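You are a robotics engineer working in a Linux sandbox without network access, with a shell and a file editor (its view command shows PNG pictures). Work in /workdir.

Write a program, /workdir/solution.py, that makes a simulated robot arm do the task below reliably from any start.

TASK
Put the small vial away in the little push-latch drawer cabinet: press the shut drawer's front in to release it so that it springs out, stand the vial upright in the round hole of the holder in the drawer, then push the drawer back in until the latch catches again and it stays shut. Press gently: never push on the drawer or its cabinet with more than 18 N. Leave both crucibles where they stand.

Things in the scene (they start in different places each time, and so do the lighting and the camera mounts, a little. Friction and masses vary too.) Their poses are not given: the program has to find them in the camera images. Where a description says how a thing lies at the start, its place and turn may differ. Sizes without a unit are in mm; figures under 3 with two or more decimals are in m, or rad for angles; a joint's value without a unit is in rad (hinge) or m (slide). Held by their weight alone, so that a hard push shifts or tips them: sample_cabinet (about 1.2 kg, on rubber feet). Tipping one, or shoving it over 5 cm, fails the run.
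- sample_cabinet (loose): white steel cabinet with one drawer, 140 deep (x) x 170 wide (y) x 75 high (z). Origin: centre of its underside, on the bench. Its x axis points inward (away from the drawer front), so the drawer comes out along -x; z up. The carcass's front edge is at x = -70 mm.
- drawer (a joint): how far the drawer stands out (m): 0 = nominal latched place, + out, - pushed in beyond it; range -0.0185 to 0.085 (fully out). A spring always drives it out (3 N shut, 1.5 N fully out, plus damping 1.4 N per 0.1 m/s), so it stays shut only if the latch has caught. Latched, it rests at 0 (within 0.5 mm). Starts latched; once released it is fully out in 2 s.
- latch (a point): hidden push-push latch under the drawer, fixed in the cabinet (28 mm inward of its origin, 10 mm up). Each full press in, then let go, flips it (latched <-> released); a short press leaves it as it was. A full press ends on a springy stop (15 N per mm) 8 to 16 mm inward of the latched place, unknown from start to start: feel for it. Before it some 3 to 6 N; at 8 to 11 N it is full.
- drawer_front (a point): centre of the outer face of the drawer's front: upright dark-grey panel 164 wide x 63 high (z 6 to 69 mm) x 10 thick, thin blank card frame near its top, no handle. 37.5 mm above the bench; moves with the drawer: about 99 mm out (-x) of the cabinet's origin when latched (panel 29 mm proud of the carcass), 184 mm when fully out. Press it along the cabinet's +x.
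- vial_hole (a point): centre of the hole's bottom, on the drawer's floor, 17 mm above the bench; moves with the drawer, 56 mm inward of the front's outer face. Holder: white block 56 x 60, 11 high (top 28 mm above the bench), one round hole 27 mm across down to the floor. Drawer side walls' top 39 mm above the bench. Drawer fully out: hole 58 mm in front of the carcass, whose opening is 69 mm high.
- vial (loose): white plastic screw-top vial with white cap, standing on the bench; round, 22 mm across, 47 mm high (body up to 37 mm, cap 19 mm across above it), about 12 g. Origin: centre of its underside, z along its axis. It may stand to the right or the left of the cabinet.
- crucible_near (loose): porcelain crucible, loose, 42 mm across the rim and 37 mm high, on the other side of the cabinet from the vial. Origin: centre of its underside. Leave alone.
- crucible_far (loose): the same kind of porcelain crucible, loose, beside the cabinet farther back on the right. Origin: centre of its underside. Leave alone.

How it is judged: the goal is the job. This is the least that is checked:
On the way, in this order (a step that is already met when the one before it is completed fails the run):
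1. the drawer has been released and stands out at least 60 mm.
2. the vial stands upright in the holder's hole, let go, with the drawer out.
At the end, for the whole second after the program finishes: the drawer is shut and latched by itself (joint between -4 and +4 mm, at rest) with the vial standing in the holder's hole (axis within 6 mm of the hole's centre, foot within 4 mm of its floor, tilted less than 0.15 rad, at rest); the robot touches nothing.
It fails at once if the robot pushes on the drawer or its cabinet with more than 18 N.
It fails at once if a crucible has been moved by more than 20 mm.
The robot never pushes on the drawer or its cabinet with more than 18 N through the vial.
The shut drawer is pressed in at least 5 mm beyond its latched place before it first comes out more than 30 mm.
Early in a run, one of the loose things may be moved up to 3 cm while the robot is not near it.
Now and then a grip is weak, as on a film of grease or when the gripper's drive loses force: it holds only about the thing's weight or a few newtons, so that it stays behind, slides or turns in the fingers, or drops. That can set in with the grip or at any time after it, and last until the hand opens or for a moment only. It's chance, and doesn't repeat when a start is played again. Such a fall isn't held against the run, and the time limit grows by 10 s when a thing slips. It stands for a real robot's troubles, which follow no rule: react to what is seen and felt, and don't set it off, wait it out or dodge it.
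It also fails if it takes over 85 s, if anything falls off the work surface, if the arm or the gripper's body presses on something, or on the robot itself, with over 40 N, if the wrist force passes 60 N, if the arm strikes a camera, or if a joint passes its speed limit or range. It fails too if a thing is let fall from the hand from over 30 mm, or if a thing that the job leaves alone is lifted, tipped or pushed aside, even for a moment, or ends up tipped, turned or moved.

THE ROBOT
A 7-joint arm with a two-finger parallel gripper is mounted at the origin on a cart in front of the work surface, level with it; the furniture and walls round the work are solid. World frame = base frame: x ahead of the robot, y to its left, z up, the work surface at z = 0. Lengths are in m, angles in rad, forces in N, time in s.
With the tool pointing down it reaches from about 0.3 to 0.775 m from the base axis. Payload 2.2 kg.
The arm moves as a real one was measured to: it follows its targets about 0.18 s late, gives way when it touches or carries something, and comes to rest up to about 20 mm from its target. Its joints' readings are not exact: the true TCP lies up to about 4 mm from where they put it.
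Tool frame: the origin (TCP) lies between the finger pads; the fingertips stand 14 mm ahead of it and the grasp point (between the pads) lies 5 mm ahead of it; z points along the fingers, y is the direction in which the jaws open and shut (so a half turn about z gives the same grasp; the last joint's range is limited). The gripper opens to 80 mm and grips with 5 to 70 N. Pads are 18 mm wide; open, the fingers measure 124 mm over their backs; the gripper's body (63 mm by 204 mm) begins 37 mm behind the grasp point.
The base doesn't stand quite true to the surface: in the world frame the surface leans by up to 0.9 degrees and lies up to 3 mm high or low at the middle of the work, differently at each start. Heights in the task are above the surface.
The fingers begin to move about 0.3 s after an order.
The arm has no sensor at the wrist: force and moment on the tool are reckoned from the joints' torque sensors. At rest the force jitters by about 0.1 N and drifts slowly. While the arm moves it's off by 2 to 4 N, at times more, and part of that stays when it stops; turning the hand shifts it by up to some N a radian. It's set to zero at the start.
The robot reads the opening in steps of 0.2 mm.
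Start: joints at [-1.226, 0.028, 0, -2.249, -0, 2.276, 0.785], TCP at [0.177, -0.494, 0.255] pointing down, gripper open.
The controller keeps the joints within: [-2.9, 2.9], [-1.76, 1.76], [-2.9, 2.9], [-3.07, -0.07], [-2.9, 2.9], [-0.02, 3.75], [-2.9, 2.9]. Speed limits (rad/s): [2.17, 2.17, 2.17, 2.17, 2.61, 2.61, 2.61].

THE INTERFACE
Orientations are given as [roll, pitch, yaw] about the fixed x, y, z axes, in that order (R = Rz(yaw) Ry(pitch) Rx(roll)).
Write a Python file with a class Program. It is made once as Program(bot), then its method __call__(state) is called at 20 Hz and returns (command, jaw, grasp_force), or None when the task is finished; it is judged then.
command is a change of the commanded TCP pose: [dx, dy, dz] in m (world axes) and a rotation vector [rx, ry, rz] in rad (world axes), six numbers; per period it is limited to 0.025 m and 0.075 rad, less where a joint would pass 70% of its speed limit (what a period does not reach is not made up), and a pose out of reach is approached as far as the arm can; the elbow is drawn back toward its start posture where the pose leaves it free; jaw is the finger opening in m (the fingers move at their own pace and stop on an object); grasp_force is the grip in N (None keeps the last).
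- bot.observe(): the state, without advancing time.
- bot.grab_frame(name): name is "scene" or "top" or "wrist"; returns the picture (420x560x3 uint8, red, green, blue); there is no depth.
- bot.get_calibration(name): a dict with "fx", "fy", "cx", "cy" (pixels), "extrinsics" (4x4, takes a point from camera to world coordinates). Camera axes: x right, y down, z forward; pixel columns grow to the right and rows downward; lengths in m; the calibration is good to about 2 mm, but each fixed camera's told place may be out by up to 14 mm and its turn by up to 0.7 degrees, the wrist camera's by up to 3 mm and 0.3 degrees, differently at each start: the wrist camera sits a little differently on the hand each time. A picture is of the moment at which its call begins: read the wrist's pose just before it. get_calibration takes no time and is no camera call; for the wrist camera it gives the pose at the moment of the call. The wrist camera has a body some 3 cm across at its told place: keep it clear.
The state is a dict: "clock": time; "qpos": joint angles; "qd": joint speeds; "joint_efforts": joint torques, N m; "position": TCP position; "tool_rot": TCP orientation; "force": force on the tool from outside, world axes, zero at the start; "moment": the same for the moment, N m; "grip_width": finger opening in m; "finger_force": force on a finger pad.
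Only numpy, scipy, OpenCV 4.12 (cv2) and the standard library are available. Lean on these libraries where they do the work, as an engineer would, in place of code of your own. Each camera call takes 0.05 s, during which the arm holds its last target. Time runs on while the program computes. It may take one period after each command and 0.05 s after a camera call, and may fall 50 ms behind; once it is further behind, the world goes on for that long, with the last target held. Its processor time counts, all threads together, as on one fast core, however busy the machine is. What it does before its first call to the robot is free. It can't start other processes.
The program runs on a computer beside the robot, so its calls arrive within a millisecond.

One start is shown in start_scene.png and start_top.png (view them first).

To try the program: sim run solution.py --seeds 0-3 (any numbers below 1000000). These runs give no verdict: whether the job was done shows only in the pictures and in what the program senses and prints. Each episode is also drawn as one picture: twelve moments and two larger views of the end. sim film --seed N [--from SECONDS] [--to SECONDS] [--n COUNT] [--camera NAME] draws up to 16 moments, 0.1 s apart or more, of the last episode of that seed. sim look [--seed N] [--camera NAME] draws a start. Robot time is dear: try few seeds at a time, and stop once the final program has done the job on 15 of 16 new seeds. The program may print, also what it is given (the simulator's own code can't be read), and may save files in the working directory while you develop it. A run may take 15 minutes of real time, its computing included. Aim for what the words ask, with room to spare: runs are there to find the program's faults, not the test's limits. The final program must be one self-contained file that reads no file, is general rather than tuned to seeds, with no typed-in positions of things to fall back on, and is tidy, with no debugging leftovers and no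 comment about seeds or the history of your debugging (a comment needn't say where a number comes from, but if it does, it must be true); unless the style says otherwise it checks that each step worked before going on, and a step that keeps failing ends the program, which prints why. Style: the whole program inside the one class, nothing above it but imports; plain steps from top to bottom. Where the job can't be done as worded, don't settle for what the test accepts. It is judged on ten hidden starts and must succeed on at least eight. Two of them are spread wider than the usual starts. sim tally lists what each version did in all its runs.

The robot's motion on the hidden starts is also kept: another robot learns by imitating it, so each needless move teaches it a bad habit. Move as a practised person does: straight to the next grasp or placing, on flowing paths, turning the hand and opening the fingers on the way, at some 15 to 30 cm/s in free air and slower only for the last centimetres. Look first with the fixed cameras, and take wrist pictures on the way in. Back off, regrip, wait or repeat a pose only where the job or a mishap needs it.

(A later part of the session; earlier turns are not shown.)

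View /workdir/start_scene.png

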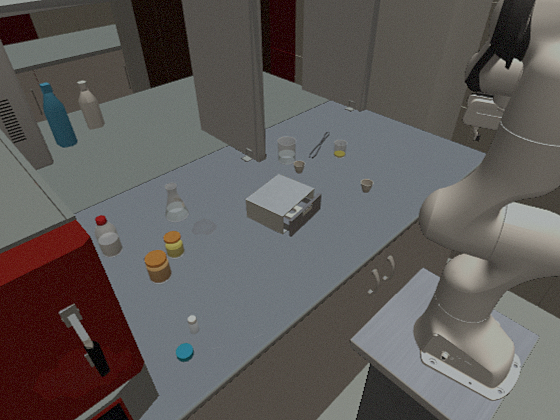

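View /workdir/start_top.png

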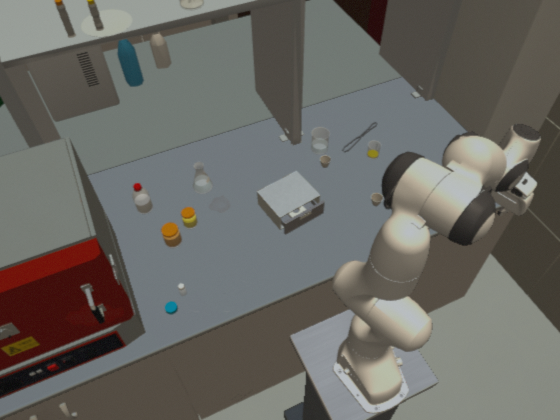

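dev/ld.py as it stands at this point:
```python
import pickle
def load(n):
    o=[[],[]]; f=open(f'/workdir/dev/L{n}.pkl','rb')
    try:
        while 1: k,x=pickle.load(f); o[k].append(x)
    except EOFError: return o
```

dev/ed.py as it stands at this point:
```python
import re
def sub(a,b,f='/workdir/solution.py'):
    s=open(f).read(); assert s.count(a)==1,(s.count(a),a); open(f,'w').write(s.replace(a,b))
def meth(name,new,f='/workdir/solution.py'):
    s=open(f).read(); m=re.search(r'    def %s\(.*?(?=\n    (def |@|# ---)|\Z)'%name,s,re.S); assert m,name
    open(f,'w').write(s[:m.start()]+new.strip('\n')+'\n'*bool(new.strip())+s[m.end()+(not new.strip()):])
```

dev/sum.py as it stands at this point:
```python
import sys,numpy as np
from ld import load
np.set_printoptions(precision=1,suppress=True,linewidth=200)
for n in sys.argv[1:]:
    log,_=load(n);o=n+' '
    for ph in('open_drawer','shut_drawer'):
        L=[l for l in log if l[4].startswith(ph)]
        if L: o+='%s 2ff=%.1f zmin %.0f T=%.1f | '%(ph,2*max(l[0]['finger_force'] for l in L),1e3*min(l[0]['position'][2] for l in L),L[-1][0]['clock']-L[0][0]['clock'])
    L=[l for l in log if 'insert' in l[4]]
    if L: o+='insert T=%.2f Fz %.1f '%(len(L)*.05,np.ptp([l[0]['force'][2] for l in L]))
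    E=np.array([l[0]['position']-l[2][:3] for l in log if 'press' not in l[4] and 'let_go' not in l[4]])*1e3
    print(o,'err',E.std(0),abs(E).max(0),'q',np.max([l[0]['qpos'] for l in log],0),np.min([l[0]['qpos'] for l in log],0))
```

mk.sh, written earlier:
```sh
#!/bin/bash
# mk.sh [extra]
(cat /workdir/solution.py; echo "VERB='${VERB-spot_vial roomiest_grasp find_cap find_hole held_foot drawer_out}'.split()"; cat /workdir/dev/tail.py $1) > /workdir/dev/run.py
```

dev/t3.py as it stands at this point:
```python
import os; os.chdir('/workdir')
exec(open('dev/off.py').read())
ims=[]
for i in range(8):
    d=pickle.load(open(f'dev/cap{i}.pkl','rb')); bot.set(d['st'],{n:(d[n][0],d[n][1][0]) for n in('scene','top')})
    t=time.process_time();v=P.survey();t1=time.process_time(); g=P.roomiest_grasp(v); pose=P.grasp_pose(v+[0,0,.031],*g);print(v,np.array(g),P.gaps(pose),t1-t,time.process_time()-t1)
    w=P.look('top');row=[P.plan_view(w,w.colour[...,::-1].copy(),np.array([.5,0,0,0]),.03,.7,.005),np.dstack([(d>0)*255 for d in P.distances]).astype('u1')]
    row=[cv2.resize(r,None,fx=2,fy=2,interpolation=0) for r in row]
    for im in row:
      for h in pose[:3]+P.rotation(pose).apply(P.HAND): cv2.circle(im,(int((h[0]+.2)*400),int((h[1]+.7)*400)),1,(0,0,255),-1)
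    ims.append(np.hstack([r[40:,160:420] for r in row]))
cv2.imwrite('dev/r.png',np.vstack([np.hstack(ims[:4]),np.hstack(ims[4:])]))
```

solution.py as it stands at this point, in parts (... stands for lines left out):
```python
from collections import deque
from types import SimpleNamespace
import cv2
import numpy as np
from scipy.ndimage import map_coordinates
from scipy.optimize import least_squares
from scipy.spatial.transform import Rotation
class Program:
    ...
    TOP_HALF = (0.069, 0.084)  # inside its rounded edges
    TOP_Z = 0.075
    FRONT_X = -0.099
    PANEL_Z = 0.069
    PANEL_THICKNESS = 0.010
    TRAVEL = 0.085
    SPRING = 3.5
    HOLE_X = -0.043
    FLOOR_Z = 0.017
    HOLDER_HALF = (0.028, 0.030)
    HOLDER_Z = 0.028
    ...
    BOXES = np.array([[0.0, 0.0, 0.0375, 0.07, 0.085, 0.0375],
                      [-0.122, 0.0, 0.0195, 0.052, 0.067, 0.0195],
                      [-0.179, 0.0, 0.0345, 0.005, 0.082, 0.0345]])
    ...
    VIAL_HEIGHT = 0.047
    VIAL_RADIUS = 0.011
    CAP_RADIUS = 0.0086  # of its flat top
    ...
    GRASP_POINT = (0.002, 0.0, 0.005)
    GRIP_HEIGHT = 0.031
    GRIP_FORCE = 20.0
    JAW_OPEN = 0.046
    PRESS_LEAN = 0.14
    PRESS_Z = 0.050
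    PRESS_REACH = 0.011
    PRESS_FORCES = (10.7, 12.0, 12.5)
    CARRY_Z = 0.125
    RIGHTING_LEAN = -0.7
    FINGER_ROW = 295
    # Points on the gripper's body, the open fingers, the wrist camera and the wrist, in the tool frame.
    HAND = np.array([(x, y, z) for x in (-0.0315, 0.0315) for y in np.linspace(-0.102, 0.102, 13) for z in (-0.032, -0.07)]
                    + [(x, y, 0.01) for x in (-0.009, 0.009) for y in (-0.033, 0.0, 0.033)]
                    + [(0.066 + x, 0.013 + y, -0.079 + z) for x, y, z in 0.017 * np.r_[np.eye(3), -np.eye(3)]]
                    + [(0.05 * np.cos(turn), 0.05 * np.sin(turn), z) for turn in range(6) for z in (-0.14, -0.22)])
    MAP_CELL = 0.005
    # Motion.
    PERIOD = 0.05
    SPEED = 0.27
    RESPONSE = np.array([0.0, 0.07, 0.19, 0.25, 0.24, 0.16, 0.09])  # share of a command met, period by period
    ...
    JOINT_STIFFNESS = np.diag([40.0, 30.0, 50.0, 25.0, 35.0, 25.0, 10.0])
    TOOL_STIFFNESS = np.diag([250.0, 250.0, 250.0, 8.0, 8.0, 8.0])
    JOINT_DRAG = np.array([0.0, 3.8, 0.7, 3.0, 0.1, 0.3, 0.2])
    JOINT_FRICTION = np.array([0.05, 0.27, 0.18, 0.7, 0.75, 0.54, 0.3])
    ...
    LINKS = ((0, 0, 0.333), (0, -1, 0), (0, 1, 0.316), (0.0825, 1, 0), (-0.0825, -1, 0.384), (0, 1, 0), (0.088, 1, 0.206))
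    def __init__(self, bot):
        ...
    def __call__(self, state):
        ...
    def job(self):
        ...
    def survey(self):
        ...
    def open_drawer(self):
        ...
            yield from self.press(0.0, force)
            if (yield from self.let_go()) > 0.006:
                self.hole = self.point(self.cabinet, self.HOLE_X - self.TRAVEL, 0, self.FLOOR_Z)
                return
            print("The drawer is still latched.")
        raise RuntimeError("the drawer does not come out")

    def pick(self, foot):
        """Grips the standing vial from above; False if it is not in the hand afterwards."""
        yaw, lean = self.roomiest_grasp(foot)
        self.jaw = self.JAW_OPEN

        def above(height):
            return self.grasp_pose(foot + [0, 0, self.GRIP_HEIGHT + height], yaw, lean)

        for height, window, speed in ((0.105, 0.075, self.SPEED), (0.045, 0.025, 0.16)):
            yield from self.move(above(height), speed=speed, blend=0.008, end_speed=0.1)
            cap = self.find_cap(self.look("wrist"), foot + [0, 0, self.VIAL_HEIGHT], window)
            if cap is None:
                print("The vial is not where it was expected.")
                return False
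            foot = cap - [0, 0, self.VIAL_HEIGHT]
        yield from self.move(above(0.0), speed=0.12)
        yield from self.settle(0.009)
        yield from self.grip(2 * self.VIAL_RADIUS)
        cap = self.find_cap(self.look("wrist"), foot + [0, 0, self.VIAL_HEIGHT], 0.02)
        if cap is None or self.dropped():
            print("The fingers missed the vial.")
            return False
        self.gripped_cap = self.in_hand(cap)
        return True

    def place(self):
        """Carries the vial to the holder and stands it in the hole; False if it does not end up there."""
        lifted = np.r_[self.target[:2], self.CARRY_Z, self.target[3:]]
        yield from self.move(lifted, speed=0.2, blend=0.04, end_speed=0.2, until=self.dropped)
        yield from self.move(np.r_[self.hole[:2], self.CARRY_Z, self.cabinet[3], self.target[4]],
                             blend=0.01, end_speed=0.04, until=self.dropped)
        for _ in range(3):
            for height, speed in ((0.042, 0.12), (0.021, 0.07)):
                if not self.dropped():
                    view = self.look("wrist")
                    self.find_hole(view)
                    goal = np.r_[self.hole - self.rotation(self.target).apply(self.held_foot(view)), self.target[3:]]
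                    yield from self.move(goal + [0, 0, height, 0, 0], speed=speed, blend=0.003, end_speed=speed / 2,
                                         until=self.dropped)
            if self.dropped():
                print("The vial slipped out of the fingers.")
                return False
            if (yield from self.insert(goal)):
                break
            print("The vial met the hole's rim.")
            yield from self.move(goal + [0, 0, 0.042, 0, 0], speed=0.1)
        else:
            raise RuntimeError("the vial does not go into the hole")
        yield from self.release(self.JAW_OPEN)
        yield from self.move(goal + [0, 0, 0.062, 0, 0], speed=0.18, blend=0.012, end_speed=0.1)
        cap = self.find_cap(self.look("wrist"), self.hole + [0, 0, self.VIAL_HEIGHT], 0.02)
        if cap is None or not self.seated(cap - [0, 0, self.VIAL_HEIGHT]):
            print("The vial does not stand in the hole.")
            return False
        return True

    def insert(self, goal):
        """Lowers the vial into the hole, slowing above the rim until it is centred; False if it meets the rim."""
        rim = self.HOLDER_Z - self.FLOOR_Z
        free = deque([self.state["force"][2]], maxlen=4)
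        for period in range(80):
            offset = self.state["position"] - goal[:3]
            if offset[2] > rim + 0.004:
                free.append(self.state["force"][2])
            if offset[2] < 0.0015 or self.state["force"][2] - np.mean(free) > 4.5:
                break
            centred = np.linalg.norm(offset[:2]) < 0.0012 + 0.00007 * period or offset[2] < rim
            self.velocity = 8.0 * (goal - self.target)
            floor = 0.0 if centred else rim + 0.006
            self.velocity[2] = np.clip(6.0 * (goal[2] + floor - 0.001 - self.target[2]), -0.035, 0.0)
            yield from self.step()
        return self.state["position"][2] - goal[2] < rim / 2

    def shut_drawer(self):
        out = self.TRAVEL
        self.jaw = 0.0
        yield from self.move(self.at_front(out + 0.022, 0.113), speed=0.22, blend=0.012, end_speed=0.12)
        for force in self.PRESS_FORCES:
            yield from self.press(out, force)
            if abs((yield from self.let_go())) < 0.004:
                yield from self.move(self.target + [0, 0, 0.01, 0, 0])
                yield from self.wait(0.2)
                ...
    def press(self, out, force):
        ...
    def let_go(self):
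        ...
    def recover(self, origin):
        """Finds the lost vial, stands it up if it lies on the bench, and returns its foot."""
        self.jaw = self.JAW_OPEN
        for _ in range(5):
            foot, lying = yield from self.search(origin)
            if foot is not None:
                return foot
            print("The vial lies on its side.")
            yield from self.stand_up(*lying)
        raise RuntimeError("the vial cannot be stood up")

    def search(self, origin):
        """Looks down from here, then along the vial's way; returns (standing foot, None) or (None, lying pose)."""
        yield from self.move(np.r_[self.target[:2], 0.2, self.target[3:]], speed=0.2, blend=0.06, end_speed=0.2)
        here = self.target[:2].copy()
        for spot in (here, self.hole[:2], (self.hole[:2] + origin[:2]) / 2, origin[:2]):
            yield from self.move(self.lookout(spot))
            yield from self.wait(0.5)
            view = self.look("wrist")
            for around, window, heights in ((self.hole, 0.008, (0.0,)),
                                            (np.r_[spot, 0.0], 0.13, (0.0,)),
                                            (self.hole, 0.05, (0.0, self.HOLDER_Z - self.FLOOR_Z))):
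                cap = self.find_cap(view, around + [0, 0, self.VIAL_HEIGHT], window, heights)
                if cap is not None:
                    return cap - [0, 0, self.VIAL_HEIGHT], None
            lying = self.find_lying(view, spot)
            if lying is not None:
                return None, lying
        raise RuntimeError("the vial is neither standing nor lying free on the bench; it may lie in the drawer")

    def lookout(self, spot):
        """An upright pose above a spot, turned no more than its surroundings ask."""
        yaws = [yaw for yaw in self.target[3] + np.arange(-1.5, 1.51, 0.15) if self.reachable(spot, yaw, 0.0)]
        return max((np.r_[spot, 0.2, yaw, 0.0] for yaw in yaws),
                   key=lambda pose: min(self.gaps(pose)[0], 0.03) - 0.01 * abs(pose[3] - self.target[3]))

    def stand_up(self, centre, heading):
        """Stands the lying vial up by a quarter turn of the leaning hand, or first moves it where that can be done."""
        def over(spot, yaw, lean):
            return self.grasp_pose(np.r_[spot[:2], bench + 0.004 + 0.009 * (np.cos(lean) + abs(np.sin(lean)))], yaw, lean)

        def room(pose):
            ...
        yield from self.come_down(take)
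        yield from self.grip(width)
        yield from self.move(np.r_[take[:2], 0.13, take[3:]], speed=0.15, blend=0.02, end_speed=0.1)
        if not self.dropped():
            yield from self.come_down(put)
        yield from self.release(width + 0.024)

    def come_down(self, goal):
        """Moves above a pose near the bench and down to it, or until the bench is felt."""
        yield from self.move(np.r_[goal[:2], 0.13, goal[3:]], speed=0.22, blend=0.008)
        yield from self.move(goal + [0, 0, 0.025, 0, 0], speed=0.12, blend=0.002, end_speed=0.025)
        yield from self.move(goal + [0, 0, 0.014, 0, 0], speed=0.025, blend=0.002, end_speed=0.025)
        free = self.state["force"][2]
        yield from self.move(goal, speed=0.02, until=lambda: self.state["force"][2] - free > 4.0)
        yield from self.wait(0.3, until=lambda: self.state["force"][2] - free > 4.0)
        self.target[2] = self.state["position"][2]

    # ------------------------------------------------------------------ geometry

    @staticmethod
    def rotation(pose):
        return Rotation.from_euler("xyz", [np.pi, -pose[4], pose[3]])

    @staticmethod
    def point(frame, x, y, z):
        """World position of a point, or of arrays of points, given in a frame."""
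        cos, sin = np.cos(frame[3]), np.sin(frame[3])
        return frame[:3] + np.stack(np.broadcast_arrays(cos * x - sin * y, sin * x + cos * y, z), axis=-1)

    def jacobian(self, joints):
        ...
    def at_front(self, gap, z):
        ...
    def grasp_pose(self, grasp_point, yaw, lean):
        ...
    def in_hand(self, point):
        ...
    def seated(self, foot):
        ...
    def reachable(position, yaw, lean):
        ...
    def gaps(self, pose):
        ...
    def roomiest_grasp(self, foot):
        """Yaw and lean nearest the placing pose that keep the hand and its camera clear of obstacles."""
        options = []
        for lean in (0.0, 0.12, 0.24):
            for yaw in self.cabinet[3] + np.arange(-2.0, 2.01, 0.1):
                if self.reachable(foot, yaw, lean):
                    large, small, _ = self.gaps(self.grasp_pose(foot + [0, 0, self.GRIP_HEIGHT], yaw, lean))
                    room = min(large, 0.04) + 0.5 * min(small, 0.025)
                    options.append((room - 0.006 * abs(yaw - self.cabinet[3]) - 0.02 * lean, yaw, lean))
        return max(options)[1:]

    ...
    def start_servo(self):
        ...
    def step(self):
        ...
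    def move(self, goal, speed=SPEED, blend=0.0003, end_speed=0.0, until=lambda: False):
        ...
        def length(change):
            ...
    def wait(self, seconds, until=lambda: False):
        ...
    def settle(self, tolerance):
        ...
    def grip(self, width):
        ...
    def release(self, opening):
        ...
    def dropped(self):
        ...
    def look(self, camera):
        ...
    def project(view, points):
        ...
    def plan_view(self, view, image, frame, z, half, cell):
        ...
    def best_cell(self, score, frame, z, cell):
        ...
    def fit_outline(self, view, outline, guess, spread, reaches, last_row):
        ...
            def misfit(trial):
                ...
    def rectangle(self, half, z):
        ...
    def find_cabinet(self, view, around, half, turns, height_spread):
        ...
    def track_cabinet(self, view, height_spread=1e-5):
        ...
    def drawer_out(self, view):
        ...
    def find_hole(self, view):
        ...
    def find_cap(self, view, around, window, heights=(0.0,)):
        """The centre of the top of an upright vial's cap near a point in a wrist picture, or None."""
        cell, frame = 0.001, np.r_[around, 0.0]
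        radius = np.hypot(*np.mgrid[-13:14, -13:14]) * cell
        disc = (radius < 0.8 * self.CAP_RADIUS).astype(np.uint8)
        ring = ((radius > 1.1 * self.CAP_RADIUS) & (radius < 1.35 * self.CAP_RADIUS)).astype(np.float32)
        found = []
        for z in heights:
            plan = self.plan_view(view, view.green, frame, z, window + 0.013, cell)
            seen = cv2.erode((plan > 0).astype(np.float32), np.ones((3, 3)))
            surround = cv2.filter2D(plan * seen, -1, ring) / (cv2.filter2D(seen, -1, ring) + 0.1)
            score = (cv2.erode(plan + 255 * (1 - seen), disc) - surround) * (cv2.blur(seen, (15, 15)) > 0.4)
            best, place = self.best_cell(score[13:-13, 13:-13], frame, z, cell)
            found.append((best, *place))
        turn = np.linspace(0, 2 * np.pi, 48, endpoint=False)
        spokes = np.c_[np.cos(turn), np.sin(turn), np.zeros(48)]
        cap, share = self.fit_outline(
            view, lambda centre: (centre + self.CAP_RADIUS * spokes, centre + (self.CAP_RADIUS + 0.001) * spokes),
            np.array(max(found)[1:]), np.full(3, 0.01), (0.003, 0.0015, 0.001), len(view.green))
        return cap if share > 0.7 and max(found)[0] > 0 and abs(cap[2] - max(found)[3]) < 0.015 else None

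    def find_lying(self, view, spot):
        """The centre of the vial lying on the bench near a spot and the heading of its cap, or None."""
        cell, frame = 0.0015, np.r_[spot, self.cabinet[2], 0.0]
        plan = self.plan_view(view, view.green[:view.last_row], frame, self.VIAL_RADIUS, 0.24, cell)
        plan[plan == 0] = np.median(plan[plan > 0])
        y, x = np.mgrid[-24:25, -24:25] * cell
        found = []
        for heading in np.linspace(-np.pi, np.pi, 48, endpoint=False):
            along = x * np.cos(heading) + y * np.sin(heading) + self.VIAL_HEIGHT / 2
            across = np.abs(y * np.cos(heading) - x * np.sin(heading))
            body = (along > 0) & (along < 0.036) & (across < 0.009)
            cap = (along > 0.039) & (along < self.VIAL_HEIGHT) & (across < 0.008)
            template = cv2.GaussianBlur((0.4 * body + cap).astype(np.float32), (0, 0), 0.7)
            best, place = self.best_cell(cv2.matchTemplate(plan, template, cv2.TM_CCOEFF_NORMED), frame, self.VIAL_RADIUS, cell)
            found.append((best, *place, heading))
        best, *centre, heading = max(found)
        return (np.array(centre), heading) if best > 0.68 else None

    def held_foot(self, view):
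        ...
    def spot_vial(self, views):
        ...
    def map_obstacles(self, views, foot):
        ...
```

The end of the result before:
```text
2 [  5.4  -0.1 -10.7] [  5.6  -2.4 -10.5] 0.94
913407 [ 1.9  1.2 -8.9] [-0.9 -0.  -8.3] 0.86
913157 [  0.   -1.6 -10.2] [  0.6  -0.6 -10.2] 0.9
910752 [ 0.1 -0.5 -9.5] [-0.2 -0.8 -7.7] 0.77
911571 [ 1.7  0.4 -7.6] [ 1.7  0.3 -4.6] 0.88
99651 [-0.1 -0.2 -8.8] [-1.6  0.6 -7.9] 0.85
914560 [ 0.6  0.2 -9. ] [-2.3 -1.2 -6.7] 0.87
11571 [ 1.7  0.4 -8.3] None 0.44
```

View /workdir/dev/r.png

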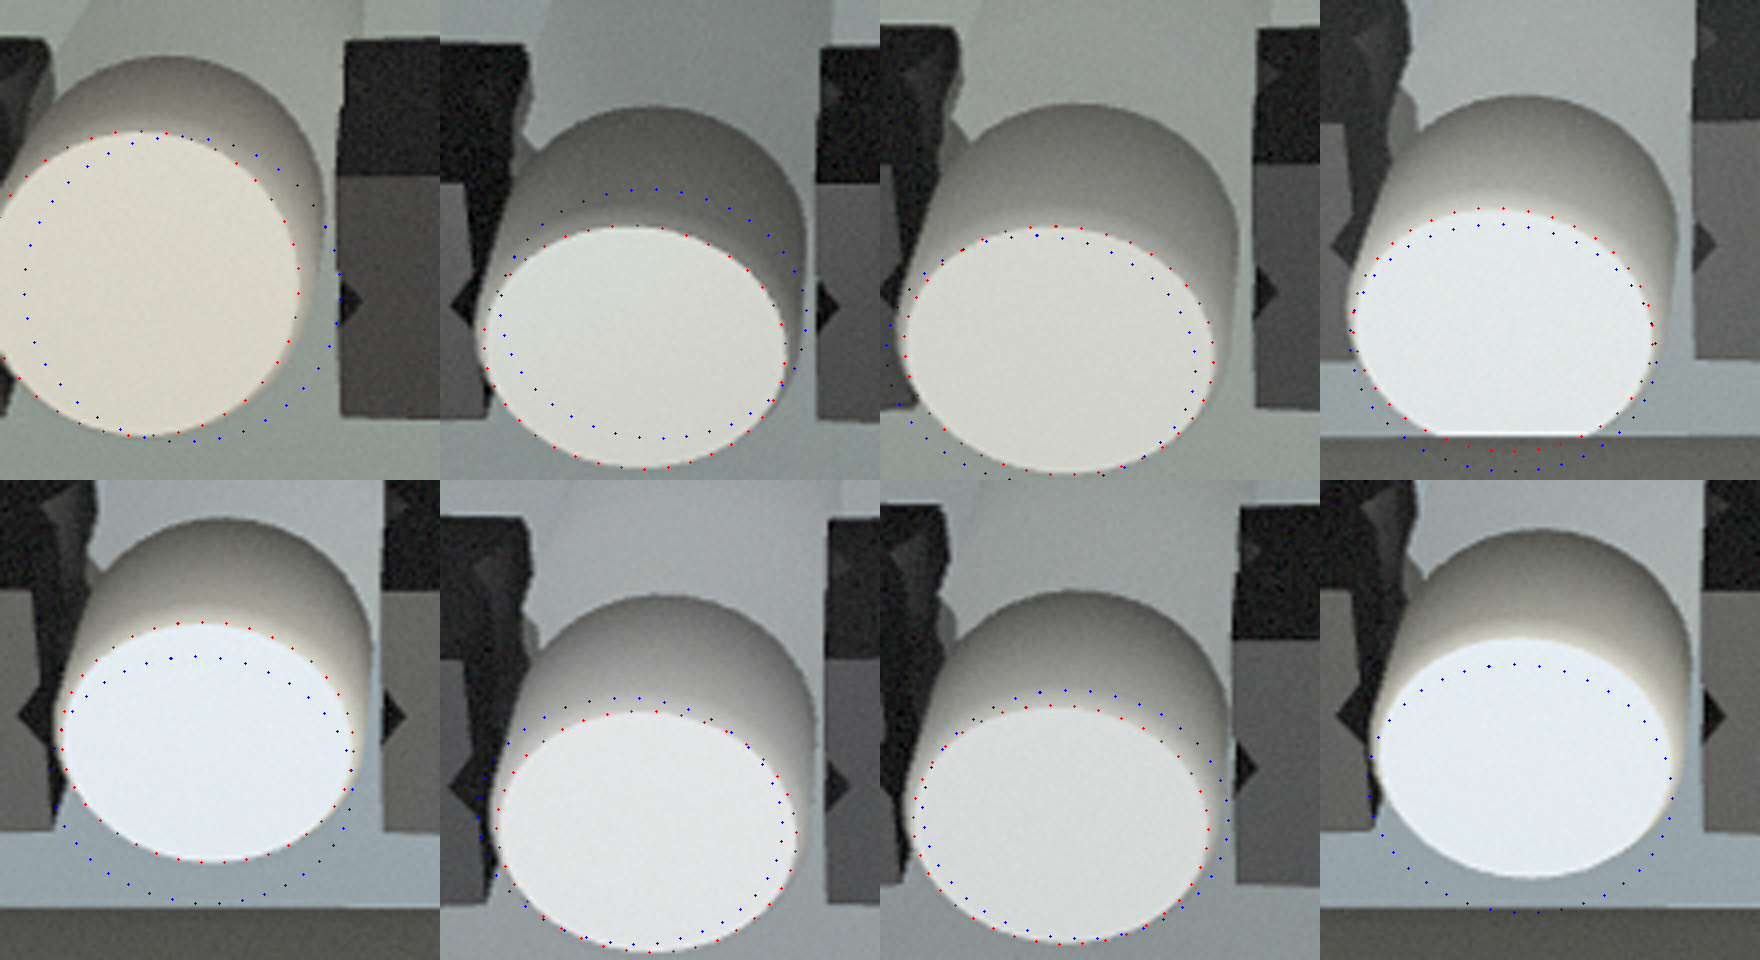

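```bash
cd /workdir; cat > dev/t8.py <<'E'
exec(open('dev/off.py').read())
sys.path.insert(0,'dev');from ld import load
from scipy.spatial.transform import Rotation as R
np.set_printoptions(precision=1)
ims=[]
for n in sys.argv[1:]:
    log,pics=load(n); pl=[p for p in pics if p[4]=='place']; pk=[p for p in pics if p[4]=='pick'][-1]
    bot.set(pics[0][1],{p[0]:(p[2],p[3]) for p in pics[:2]});P.survey()
    P.cabinet=P.find_cabinet(view(pics[2]),P.cabinet,.2,[0.],.002);P.track_cabinet(view(pics[3]),.001)
    H=[]
    for p in pl[-3:]: w=view(p);P.find_hole(w);H.append(P.hole)
    c=P.find_cap(w,P.hole+[0,0,.047],.02)
    w=view(pl[-2]);g=P.find_cap(w,pl[-2][1]['position']+[0,0,.008],.012,(0,-.004)); gh=P.in_hand(g)
    st=[l for l in log if l[4].startswith('place/release') or l[4].startswith('place/wait')][-3][0]
    pred=st['position']+R.from_euler('xyz',st['tool_rot']).apply(gh)
    print(n,'holes',(H[0]-H[1])*1e3,(H[2]-H[1])*1e3,'cap-hole',(c-H[2]-[0,0,.047])*1e3,'pred',(pred-H[1]-[0,0,.047])*1e3)
    im=cv2.resize(w.colour[180:,170:310,::-1],None,fx=2.5,fy=2.5,interpolation=cv2.INTER_CUBIC);im=cv2.convertScaleAbs(im,alpha=1.2)
    t=np.linspace(0,6.28,40)
    for cc,r in((g,.0086),(g-[0,0,.047],.011)):
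            for u in P.project(w,cc+r*np.c_[np.cos(t),np.sin(t),0*t]): cv2.circle(im,(int((u[0]-170+.5)*2.5),int((u[1]-180+.5)*2.5)),1,(0,0,255),-1)
    ims.append(im)
cv2.imwrite('dev/r.png',np.vstack([np.hstack(ims[:5]),np.hstack(ims[5:10])]))
E
python3 dev/t8.py 913407 913157 910752 911571 99651 914560 11571 9651 13157 10752
```

View /workdir/dev/r.png

```text
913407 holes [-0.5 -0.6  1.6] [-0.2  1.5  1.1] cap-hole [ 0.7 -2.3  0.1] pred [-0.2 -0.3 -0.3]
913157 holes [ 0.4 -0.2 -0.5] [0.4 1.  0.5] cap-hole [-2.3 -1.3 -1.2] pred [-1.7  0.2 -0.5]
910752 holes [ 0.6 -0.2 -0.6] [-0.1  1.3 -0.1] cap-hole [-0.2 -2.1 -0.2] pred [ 0.1 -0.5  0.3]
911571 holes [ 1.  -0.5 -0.4] [-0.   1.3  0.2] cap-hole [ 0.9 -2.2 -0.2] pred [ 1.5 -0.6  0.6]
99651 holes [-0.6  0.1  0.5] [ 0.2  1.4 -0.5] cap-hole [ 1.2 -0.6 -0.2] pred [1.4 0.3 0.2]
914560 holes [-0.6 -0.   0.3] [-0.   1.2  0.3] cap-hole [ 1.5 -1.  -0.6] pred [1.4 0.  0. ]
11571 holes [ 1.1 -1.  -0.3] [0.1 0.8 0.1] cap-hole [ 0.4 -1.2 -0.7] pred [-0.5 -0.  -0.4]
9651 holes [-0.7 -0.1  0.8] [ 0.3  1.1 -0.4] cap-hole [ 1.3 -0.7 -0.2] pred [ 1.1  0.6 -0. ]
13157 holes [ 0.4 -0.2 -0.1] [0.4 1.  0.4] cap-hole [-0.6 -2.1 -1.2] pred [ 0.5 -0.2 -0. ]
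10752 holes [ 0.5 -0.3 -0.7] [ 0.   1.  -0.2] cap-hole [ 0.4 -2.1 -0.2] pred [ 0.6 -0.6 -0. ]
```

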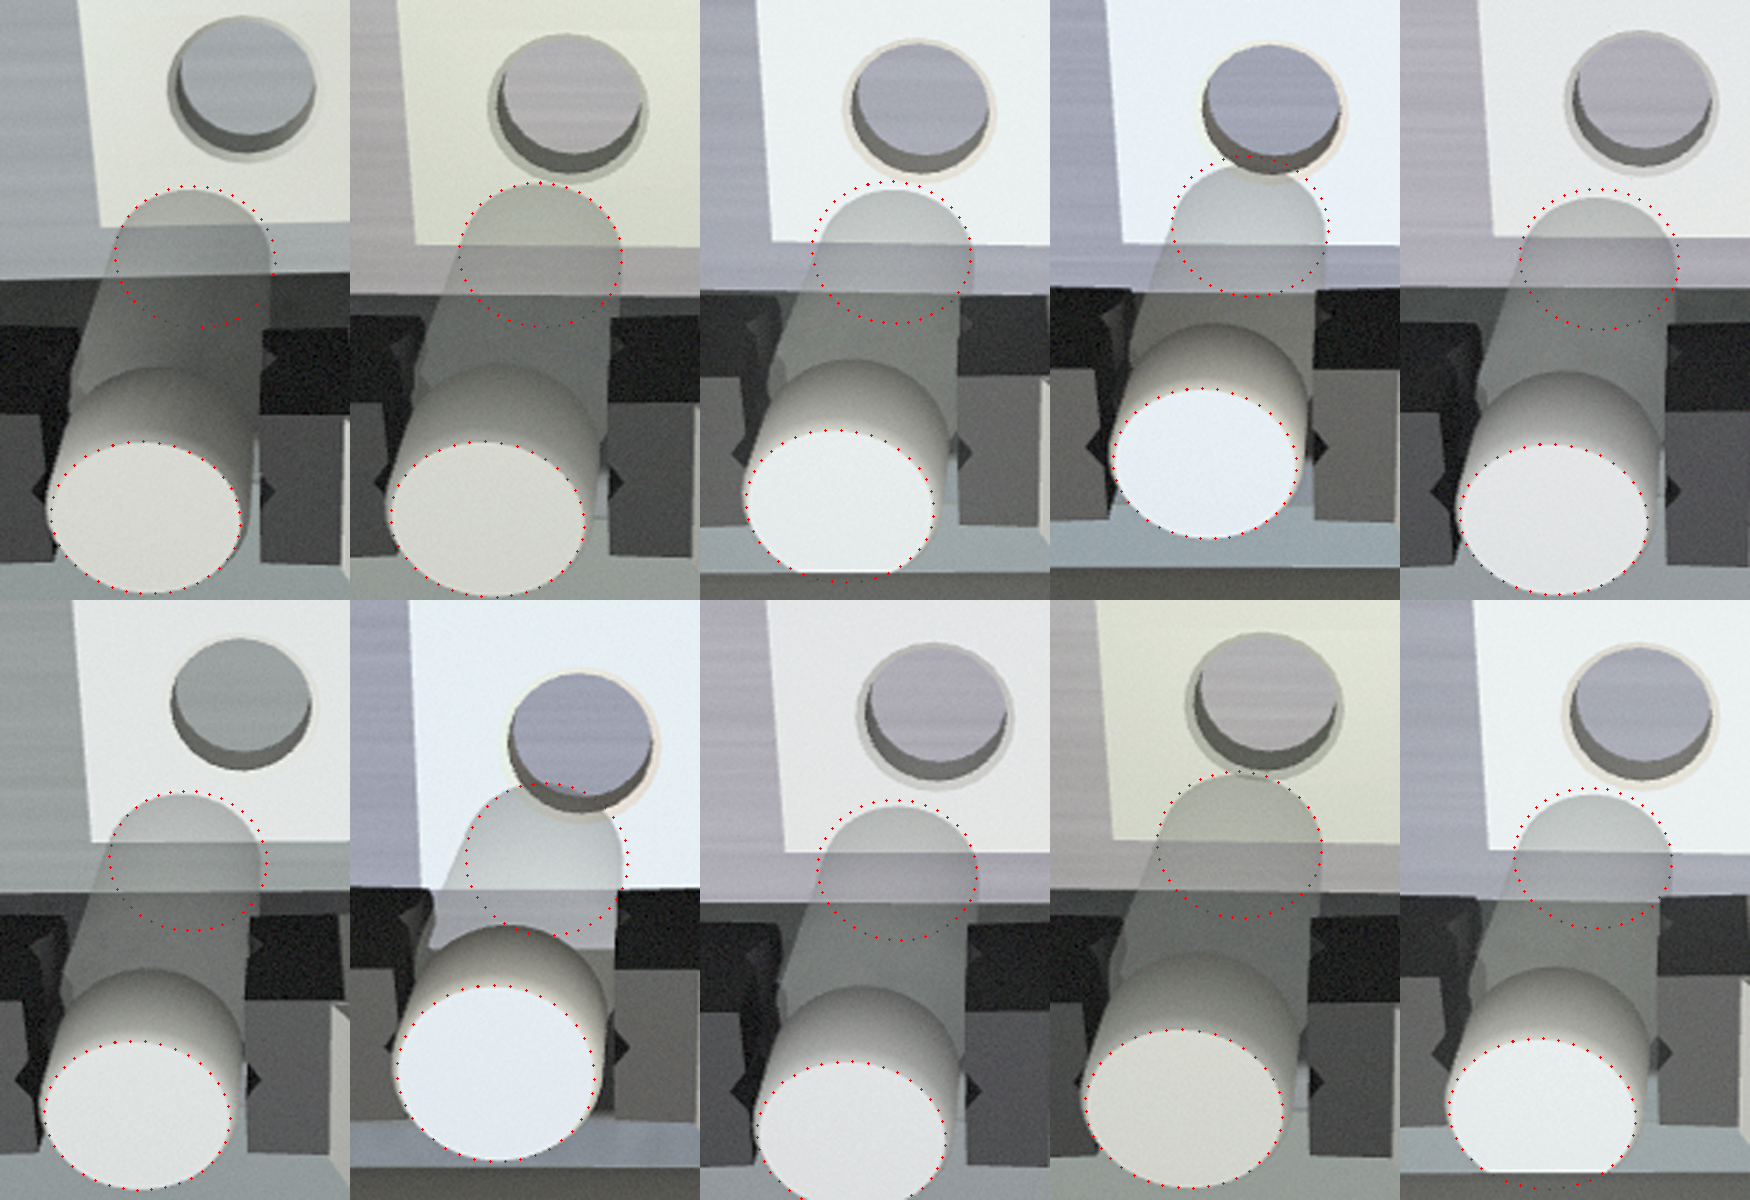

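```bash
cd /workdir; cat > dev/t9.py <<'E'
exec(open('dev/off.py').read())
sys.path.insert(0,'dev');from ld import load
rows=[]
for n in sys.argv[1:]:
    log,pics=load(n); pl=[p for p in pics if p[4]=='place']
    bot.set(pics[0][1],{p[0]:(p[2],p[3]) for p in pics[:2]});P.survey()
    P.cabinet=P.find_cabinet(view(pics[2]),P.cabinet,.2,[0.],.002);P.track_cabinet(view(pics[3]),.001)
    o=[]
    for p in pl[-3:]:
        w=view(p);P.find_hole(w);print(P.hole,P.share,P.cabinet,P.point(P.cabinet,-.128,0,.017)-P.hole)
        im=P.plan_view(w,w.colour[...,::-1].copy(),np.r_[P.hole,P.cabinet[3]],.011,.04,.00016)
        cv2.rectangle(im,(250-175,250-187),(250+175,250+187),(0,0,255)); cv2.circle(im,(250,250),91,(0,0,255));o.append(im)
    rows.append(np.hstack(o))
cv2.imwrite('dev/r.png',np.vstack(rows))
E
python3 dev/t9.py 913407 910752
```

View /workdir/dev/r.png

```text
[0.4828 0.1256 0.0191] 1.0 [ 0.6053  0.0928  0.0021 -0.2701] [-0.0009  0.0014  0.    ]
[0.4833 0.1262 0.0175] 1.0 [ 0.606   0.0926  0.0005 -0.273 ] [-0.0006  0.0009  0.    ]
[0.4832 0.1276 0.0186] 1.0 [ 0.6053  0.0929  0.0016 -0.2721] [-0.0012 -0.0004  0.    ]
[0.564  0.0313 0.017 ] 1.0 [ 0.6869 -0.0034  0.     -0.2772] [-0.0003  0.0003  0.    ]
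[0.5634 0.0315 0.0176] 1.0 [ 0.6859 -0.0037  0.0006 -0.2773] [-0.0006 -0.0002  0.    ]
[0.5633 0.0327 0.0174] 1.0 [ 0.6856 -0.0035  0.0004 -0.277 ] [-0.0008 -0.0013  0.    ]
```

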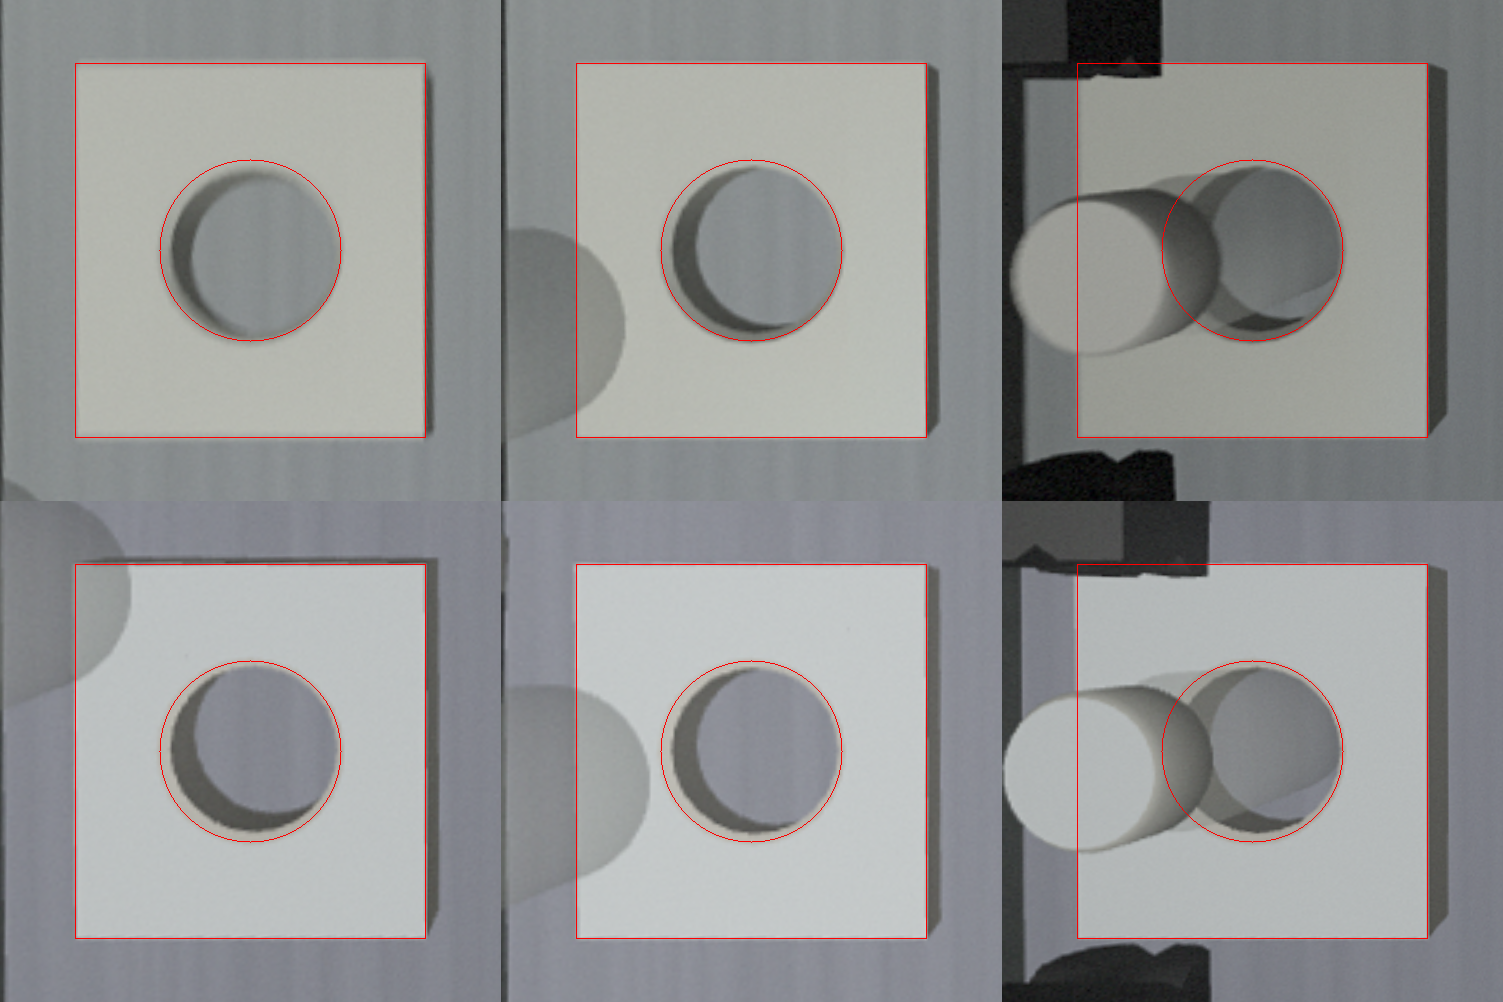

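```bash
cd /workdir; cat > dev/e7.py <<'E'
from ed import *
meth('pick','''
    def pick(self, foot):
        """Grips the standing vial from above; False if it is not in the hand afterwards."""
        yaw, lean = self.roomiest_grasp(foot)
        self.jaw = self.JAW_OPEN

        def above(height):
            return self.grasp_pose(foot + [0, 0, self.GRIP_HEIGHT + height], yaw, lean)

        for height, window, speed in ((0.105, 0.075, self.SPEED), (0.045, 0.025, 0.16)):
            yield from self.move(above(height), speed=speed, blend=0.008, end_speed=0.1)
            cap = self.find_cap(self.look("wrist"), foot + [0, 0, self.VIAL_HEIGHT], window)
            if cap is None:
                print("The vial is not where it was expected.")
                return False
            foot = cap - [0, 0, self.VIAL_HEIGHT]
        if self.gaps(above(0.0))[0] < 0.012:
            yield from self.feel_down(above(0.0), 0.04)
        else:
            yield from self.move(above(0.0), speed=0.12)
            yield from self.wait(0.8, until=lambda: np.linalg.norm(self.state["position"] - self.target[:3]) < 0.009)
        yield from self.grip(2 * self.VIAL_RADIUS)
        if self.dropped():
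            print("The fingers missed the vial.")
            return False
        held = self.find_cap(self.look("wrist"), cap, 0.01)
        self.gripped_cap = self.in_hand(cap) * [1, 0, 1] if held is None else self.in_hand(held)
        return True
''')
meth('settle','')
meth('place','''
    def place(self):
        """Carries the vial to the holder and stands it in the hole; False if it does not end up there."""
        lifted = np.r_[self.target[:2], self.CARRY_Z, self.target[3:]]
        yield from self.move(lifted, speed=0.2, blend=0.04, end_speed=0.2, until=self.dropped)
        yield from self.move(np.r_[self.hole[:2], self.CARRY_Z, self.cabinet[3], self.target[4]],
                             blend=0.01, end_speed=0.04, until=self.dropped)
        for _ in range(3):
            for height, speed in ((0.042, 0.12), (0.021, 0.07)):
                if not self.dropped():
                    goal = self.aim()
                    yield from self.move(goal + [0, 0, height, 0, 0], speed=speed, blend=0.003, end_speed=speed / 2,
                                         until=self.dropped)
            if self.dropped():
                print("The vial slipped out of the fingers.")
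                return False
            if (yield from self.insert(goal)):
                break
            print("The vial met the hole's rim.")
            yield from self.move(goal + [0, 0, 0.042, 0, 0], speed=0.1)
        else:
            raise RuntimeError("the vial does not go into the hole")
        yield from self.release(self.JAW_OPEN)
        yield from self.move(self.target + [0, 0, 0.062, 0, 0], speed=0.18, blend=0.012, end_speed=0.1)
        cap = self.find_cap(self.look("wrist"), self.hole + [0, 0, self.VIAL_HEIGHT], 0.008)
        if cap is None or not self.seated(cap - [0, 0, self.VIAL_HEIGHT]):
            print("The vial does not stand in the hole.")
            return False
        return True

    def aim(self):
        """The hand pose that seats the vial, from one picture of both the hole and the held vial."""
        view = self.look("wrist")
        self.find_hole(view)
        return np.r_[self.hole - self.rotation(self.target).apply(self.held_foot(view)), self.target[3:]]
''')
meth('insert','''
    def insert(self, goal):
        """Lowers the vial into the hole, holding back above the rim until it is centred; False if it meets the rim."""
        rim = self.HOLDER_Z - self.FLOOR_Z
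        free = deque([self.state["force"][2]], maxlen=4)
        aimed = False
        for period in range(80):
            if not aimed and self.state["position"][2] - goal[2] < rim + 0.02:
                goal, aimed = self.aim(), True
            offset = self.state["position"] - goal[:3]
            if offset[2] > rim + 0.004:
                free.append(self.state["force"][2])
            if offset[2] < 0.002 or self.state["force"][2] - np.mean(free) > 4.5:
                break
            centred = np.linalg.norm(offset[:2]) < 0.0012 + 0.00007 * period or offset[2] < rim
            lowest = goal[2] + (0.0 if centred else rim + 0.005)
            self.velocity = 8.0 * (goal - self.target)
            self.velocity[2] = np.clip(7.0 * (lowest - self.target[2]), -0.035, 0.0)
            yield from self.step()
        return self.state["position"][2] - goal[2] < rim / 2
''')
sub('''        self.jaw = self.JAW_OPEN
        for _ in range(5):
            foot, lying = yield from self.search(origin)
''','''        for _ in range(5):
            foot, lying = yield from self.search(origin)
''')
meth('search','''
    def search(self, origin):
        """Looks down from here, then along the vial's way; returns (standing foot, None) or (None, lying pose)."""
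        spots = [self.state["position"][:2], self.hole[:2], (self.hole[:2] + origin[:2]) / 2, origin[:2]]
        self.jaw = max(self.jaw, self.JAW_OPEN)
        yield from self.move(np.r_[self.target[:2], 0.2, self.target[3:]], speed=0.2, blend=0.06, end_speed=0.2)
        for spot in spots:
            for _ in range(2):
                yield from self.move(self.lookout(spot))
                yield from self.wait(0.5)
                view = self.look("wrist")
                for around, window, heights in ((self.hole, 0.008, (0.0,)),
                                                (np.r_[spot, self.cabinet[2]], 0.16, (0.0,)),
                                                (self.hole, 0.05, (0.0, self.HOLDER_Z - self.FLOOR_Z))):
                    cap = self.find_cap(view, around + [0, 0, self.VIAL_HEIGHT], window, heights)
                    if cap is not None:
                        return cap - [0, 0, self.VIAL_HEIGHT], None
                likeness, centre, heading = self.find_lying(view, spot)
                if likeness > 0.75:
                    return None, (centre, heading)
                if likeness < 0.56:
                    break
                spot = centre[:2]  # a doubtful find is looked at from straight above
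        raise RuntimeError("the vial is neither standing nor lying free on the bench; it may lie in the drawer")
''')
sub('''"""The centre of the vial lying on the bench near a spot and the heading of its cap, or None."""''','''"""The best match for a vial lying on the bench near a spot: its likeness, centre and the cap's heading."""''')
sub("        return (np.array(centre), heading) if best > 0.68 else None","        return best, np.array(centre), heading")
meth('come_down','''
    def come_down(self, goal):
        yield from self.move(np.r_[goal[:2], 0.13, goal[3:]], speed=0.22, blend=0.008)
        yield from self.feel_down(goal, 0.018 if self.gaps(goal)[0] > 0.012 else 0.065)

    def feel_down(self, goal, last):
        """Goes down to a pose, slowly over the `last` stretch, and stops where something is felt."""
        yield from self.move(goal + [0, 0, last + 0.005, 0, 0], speed=0.12, blend=0.002, end_speed=0.025)
        yield from self.move(goal + [0, 0, last - 0.005, 0, 0], speed=0.025, blend=0.002, end_speed=0.025)
        free = self.state["force"][2]

        def felt():
            return self.state["force"][2] - free > 4.5

        yield from self.move(goal, speed=0.025, until=felt)
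        yield from self.wait(0.3, until=felt)
        self.target[2] = self.state["position"][2]
''')
sub("room = min(large, 0.04) + 0.5 * min(small, 0.025)","room = min(large, 0.04) + 3 * min(large, 0.008) + 0.5 * min(small, 0.025)")
sub("for lean in (0.0, 0.12, 0.24):","for lean in (0.0, 0.12, 0.24, -0.12):")
sub("- 0.02 * lean, yaw","- 0.02 * abs(lean), yaw") 
sub("(0.0, 0.12, 0.24, -0.12)","(0.0, 0.12, 0.24)"); sub("0.02 * abs(lean), yaw","0.02 * lean, yaw")
sub("+ [(x, y, 0.01) for x in (-0.009, 0.009) for y in (-0.033, 0.0, 0.033)]","+ [(x, side * y, z) for x in (-0.01, 0.01) for side in (-1, 1)\n                       for y, z in ((0.011, 0.014), (0.033, 0.014), (0.04, -0.005), (0.045, -0.02))]")
sub("(radius < 0.8 * self.CAP_RADIUS)","(radius < 0.86 * self.CAP_RADIUS)")
sub('''            score = (cv2.erode(plan + 255 * (1 - seen), disc) - surround) * (cv2.blur(seen, (15, 15)) > 0.4)
''','''            darkest, brightest = cv2.erode(plan + 255 * (1 - seen), disc), cv2.dilate(plan, disc)
            score = (darkest - surround - 0.5 * (brightest - darkest)) * (cv2.blur(seen, (15, 15)) > 0.4)
''')
sub("(0.003, 0.0015, 0.001), len(view.green))","(0.002, 0.001, 0.001), len(view.green))")
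sub("share > 0.7 and max(found)[0] > 0 and","share > 0.65 and")
E
cd dev; python3 e7.py; cd ..; cat > dev/t10.py <<'E'
exec(open('dev/off.py').read())
sys.path.insert(0,'dev');from ld import load
from scipy.spatial.transform import Rotation as R
np.set_printoptions(precision=1)
for n in sys.argv[1:]:
    log,pics=load(n); pk=[p for p in pics if p[4]=='pick'][-3:]; pl=[p for p in pics if p[4] in('place','aim')]
    if n=='11571': pk=[p for p in pics if p[4]=='pick'][:3]
    o=n+' ';c=pk[2][1]['position']+[0,0,.01]
    for p,win in zip(pk,(.075,.025,.01)):
        c2=P.find_cap(view(p),c,win); o+='%.2f '%P.share; c=c if c2 is None else c2
    g=P.in_hand(c); o+=str(g*1e3)
    for p in pl[-3:-1]:
        w=view(p);c=P.find_cap(w,p[1]['position']+R.from_euler('xyz',p[1]['tool_rot']).apply(g),.012,(0,-.008,-.016)); o+=' %.2f %s'%(P.share,None if c is None else (P.in_hand(c)-g)*1e3)
    st=[l for l in log if l[4].startswith('place/release') or l[4].startswith('place/wait')][-3][0]
    c=P.find_cap(view(pl[-1]),st['position']+R.from_euler('xyz',st['tool_rot']).apply(g),.008);o+=' %.2f'%P.share
    print(o)
E
python3 dev/t10.py 2 913407 913157 910752 911571 99651 914560 11571 9651 13157 10752
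```

```text
2 1.00 1.00 0.94 [  5.6  -2.4 -10.5] 0.81 [ 0.4  0.1 -0.6] 0.75 [ 0.2 -0.  -0.3] 1.00
913407 1.00 1.00 0.86 [-0.9 -0.  -8.3] 0.88 [ 0.3  0.  -0.4] 0.83 [ 0.2 -0.  -0.3] 1.00
913157 1.00 1.00 0.88 [  0.6  -0.6 -10.2] 0.88 [ 0.1  0.  -0.1] 0.88 [ 0.   0.1 -0.1] 1.00
910752 1.00 1.00 0.77 [-0.2 -0.8 -7.7] 0.77 [ 0.  0. -0.] 0.77 [ 0.1  0.1 -0.1] 1.00
911571 1.00 1.00 0.85 [ 1.8  0.3 -4.6] 0.85 [-0.  0.  0.] 0.81 [ 0.2  0.1 -0.2] 0.96
99651 1.00 1.00 0.85 [-1.7  0.5 -7.9] 0.86 [ 0.2  0.  -0.2] 0.86 [ 0.3  0.  -0.3] 1.00
914560 1.00 1.00 0.84 [-2.3 -1.2 -6.7] 0.86 [ 0.3  0.  -0.4] 0.89 [ 0.3 -0.  -0.4] 1.00
11571 1.00 0.98 0.88 [ 1.6  0.3 -5.7] 0.79 [ 4.6  0.3 -5.3] 0.79 [ 4.   0.2 -4.6] 1.00
9651 1.00 1.00 0.86 [-2.9  0.4 -8.6] 0.86 [ 0.1 -0.  -0.2] 0.86 [ 0.1 -0.  -0.1] 0.96
13157 1.00 1.00 0.89 [  2.7  -0.6 -11.1] 0.91 [-0.  0. -0.] 0.91 [ 0.   0.1 -0.1] 0.98
10752 1.00 1.00 0.73 [-1.4 -0.6 -7.5] 0.76 [ 0.1  0.  -0. ] 0.76 [-0.   0.   0.1] 1.00
```

```bash
cd /workdir; cat > dev/e8.py <<'E'
from ed import *
meth('held_foot','''
    def held_foot(self, view):
        """Where the held vial's foot is in the tool frame, allowing for a slide or a swing between the pads."""
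        expected = self.seen["position"] + Rotation.from_euler("xyz", self.seen["tool_rot"]).apply(self.gripped_cap)
        cap = self.find_cap(view, expected, 0.012, (0.0, -0.008, -0.016))
        moved = np.zeros(3) if cap is None else cap - expected
        if abs(moved[2]) < 0.003:
            # So small a change in range is noise; a shift across the line of sight swings the foot the other way.
            sight = expected - view.eye
            moved = (sight * moved[2] / sight[2] - moved) * self.GRIP_HEIGHT / (self.VIAL_HEIGHT - self.GRIP_HEIGHT)
        return self.in_hand(expected + moved) + self.rotation(self.target).inv().apply([0, 0, -self.VIAL_HEIGHT])
''')
E
cd dev; python3 e8.py; cd ..; VERB="spot_vial roomiest_grasp held_foot" dev/mk.sh; sim run dev/run.py --seeds 8-13;cd dev; python3 sum.py $(ls -t L*.pkl | head -6 | tr -d 'L.pkl')
```

```text
seed 8: ran (25.86 s, 0.06 s of it while the program computed)
  peaks (forces smoothed over 0.04 s; joint_speed as a share of its limit): {'wrist_N': 12.18, 'joint_speed': 0.42}
  printed:
    log 13114
    0.00 spot_vial [ 0.41  -0.395  0.   ]
    7.06 roomiest_grasp (np.float64(0.1454222864875727), 0.0)
    The vial slipped out of the fingers.
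    12.41 roomiest_grasp (np.float64(0.1454222864875727), 0.0)
    16.51 held_foot [ 0.0019 -0.002   0.0369]
    16.86 held_foot [ 0.0019 -0.002   0.0369]
    17.26 held_foot [ 0.002  -0.0021  0.0369]
    Done: the vial is in the holder and the drawer is latched.
seed 9: ran (23.17 s, 0.07 s of it while the program computed)
  peaks (forces smoothed over 0.04 s; joint_speed as a share of its limit): {'wrist_N': 11.43, 'joint_speed': 0.5}
  printed:
    log 12457
    0.00 spot_vial [0.5413 0.4413 0.    ]
    7.42 roomiest_grasp (np.float64(-1.1575741206528791), 0.0)
    13.68 held_foot [-0.0015  0.0007  0.0396]
    13.97 held_foot [-0.0015  0.0007  0.0396]
    14.43 held_foot [-0.0015  0.0007  0.0396]
    Done: the vial is in the holder and the drawer is latched.
seed 10: ran (13.26 s, 0.06 s of it while the program computed)
  peaks (forces smoothed over 0.04 s; joint_speed as a share of its limit): {'wrist_N': 10.52, 'joint_speed': 0.35}
  printed:
    log 12996
    0.00 spot_vial [ 0.53   -0.3575  0.    ]
    7.06 roomiest_grasp (np.float64(-0.23438344896832677), 0.0)
    Stopped: the holder is not seen where the open drawer should have it
seed 11: ran (23.37 s, 0.07 s of it while the program computed)
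  peaks (forces smoothed over 0.04 s; joint_speed as a share of its limit): {'wrist_N': 12.38, 'joint_speed': 0.34}
  printed:
    log 14356
    0.00 spot_vial [ 0.5325 -0.3712  0.    ]
    7.32 roomiest_grasp (np.float64(-0.3093661984055366), 0.0)
    12.67 held_foot [-0.0015 -0.0003  0.046 ]
    13.02 held_foot [-0.0015 -0.0004  0.046 ]
    13.42 held_foot [-0.0014 -0.0005  0.046 ]
    The vial does not stand in the hole.
    Done: the vial is in the holder and the drawer is latched.
seed 12: ran (20.46 s, 0.06 s of it while the program computed)
  peaks (forces smoothed over 0.04 s; joint_speed as a share of its limit): {'wrist_N': 12.69, 'joint_speed': 0.42}
  printed:
    log 11839
    0.00 spot_vial [0.5875 0.2688 0.    ]
    6.56 roomiest_grasp (np.float64(0.7813520613974035), 0.24)
    11.51 held_foot [-0.0065 -0.0009  0.0391]
    11.81 held_foot [-0.0065 -0.0008  0.0391]
    12.26 held_foot [-0.0065 -0.0008  0.0391]
    Done: the vial is in the holder and the drawer is latched.
seed 13: ran (13.7 s, 0.05 s of it while the program computed)
  peaks (forces smoothed over 0.04 s; joint_speed as a share of its limit): {'wrist_N': 4.44, 'joint_speed': 0.33}
  printed:
    log 11620
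    0.00 spot_vial [ 0.6125 -0.2112  0.    ]
    7.25 roomiest_grasp (np.float64(-0.16854902476514888), 0.0)
    Stopped: the holder is not seen where the open drawer should have it
seed 8 drawn, picture: /workdir/pics/film_36_8.png
seed 9 drawn, picture: /workdir/pics/film_36_9.png
seed 10 drawn, picture: /workdir/pics/film_36_10.png
seed 11 drawn, picture: /workdir/pics/film_36_11.png
seed 12 drawn, picture: /workdir/pics/film_36_12.png
seed 13 drawn, picture: /workdir/pics/film_36_13.png
6 run
11620 open_drawer 2ff=4.6 zmin 54 T=7.2 |  err [2.  2.6 3.1] [6.2 7.9 9.2] q [ 0.1  0.7  0.6 -1.8  0.2  2.9  1.6] [-1.2 -0.3 -0.  -2.8 -0.5  2.3  0.6]
11839 open_drawer 2ff=10.6 zmin 54 T=6.5 | shut_drawer 2ff=11.4 zmin 48 T=5.2 | insert T=0.90 Fz 0.6  err [2.2 2.6 3.3] [7.  7.4 9.4] q [ 0.4  0.7  0.6 -1.9  0.2  3.2  1.5] [-1.2 -0.4 -0.3 -2.9 -0.5  2.3  0.4]
13114 open_drawer 2ff=11.1 zmin 52 T=7.0 | shut_drawer 2ff=10.8 zmin 47 T=5.4 | insert T=1.00 Fz 1.4  err [2.1 2.4 3.4] [ 7.4  7.7 12.4] q [-0.1  0.5  0.2 -2.1  0.4  3.2  0.8] [-1.2 -0.4 -0.1 -3.  -0.1  2.3 -0.2]
14356 open_drawer 2ff=11.1 zmin 48 T=7.3 | shut_drawer 2ff=11.7 zmin 45 T=5.6 | insert T=1.00 Fz 2.6  err [1.7 2.2 3.1] [6.4 7.1 9.5] q [-0.   0.8  0.4 -1.6  0.1  2.9  1.4] [-1.2 -0.2 -0.1 -2.7 -0.4  2.3  0.4]
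12457 open_drawer 2ff=10.4 zmin 51 T=7.4 | shut_drawer 2ff=11.3 zmin 47 T=5.7 | insert T=0.90 Fz 3.1  err [2.1 2.7 3.1] [ 7.7  8.7 10.2] q [ 0.7  0.9  0.3 -1.6  0.2  3.   2.7] [-1.2 -0.2  0.  -2.7 -0.1  2.3  0.5]
12996 open_drawer 2ff=10.3 zmin 52 T=7.0 |  err [2.  2.6 3.3] [6.8 7.5 8.6] q [-0.2  0.7  0.4 -1.8  0.1  3.   1.1] [-1.2 -0.2 -0.  -2.8 -0.3  2.3  0.4]
```

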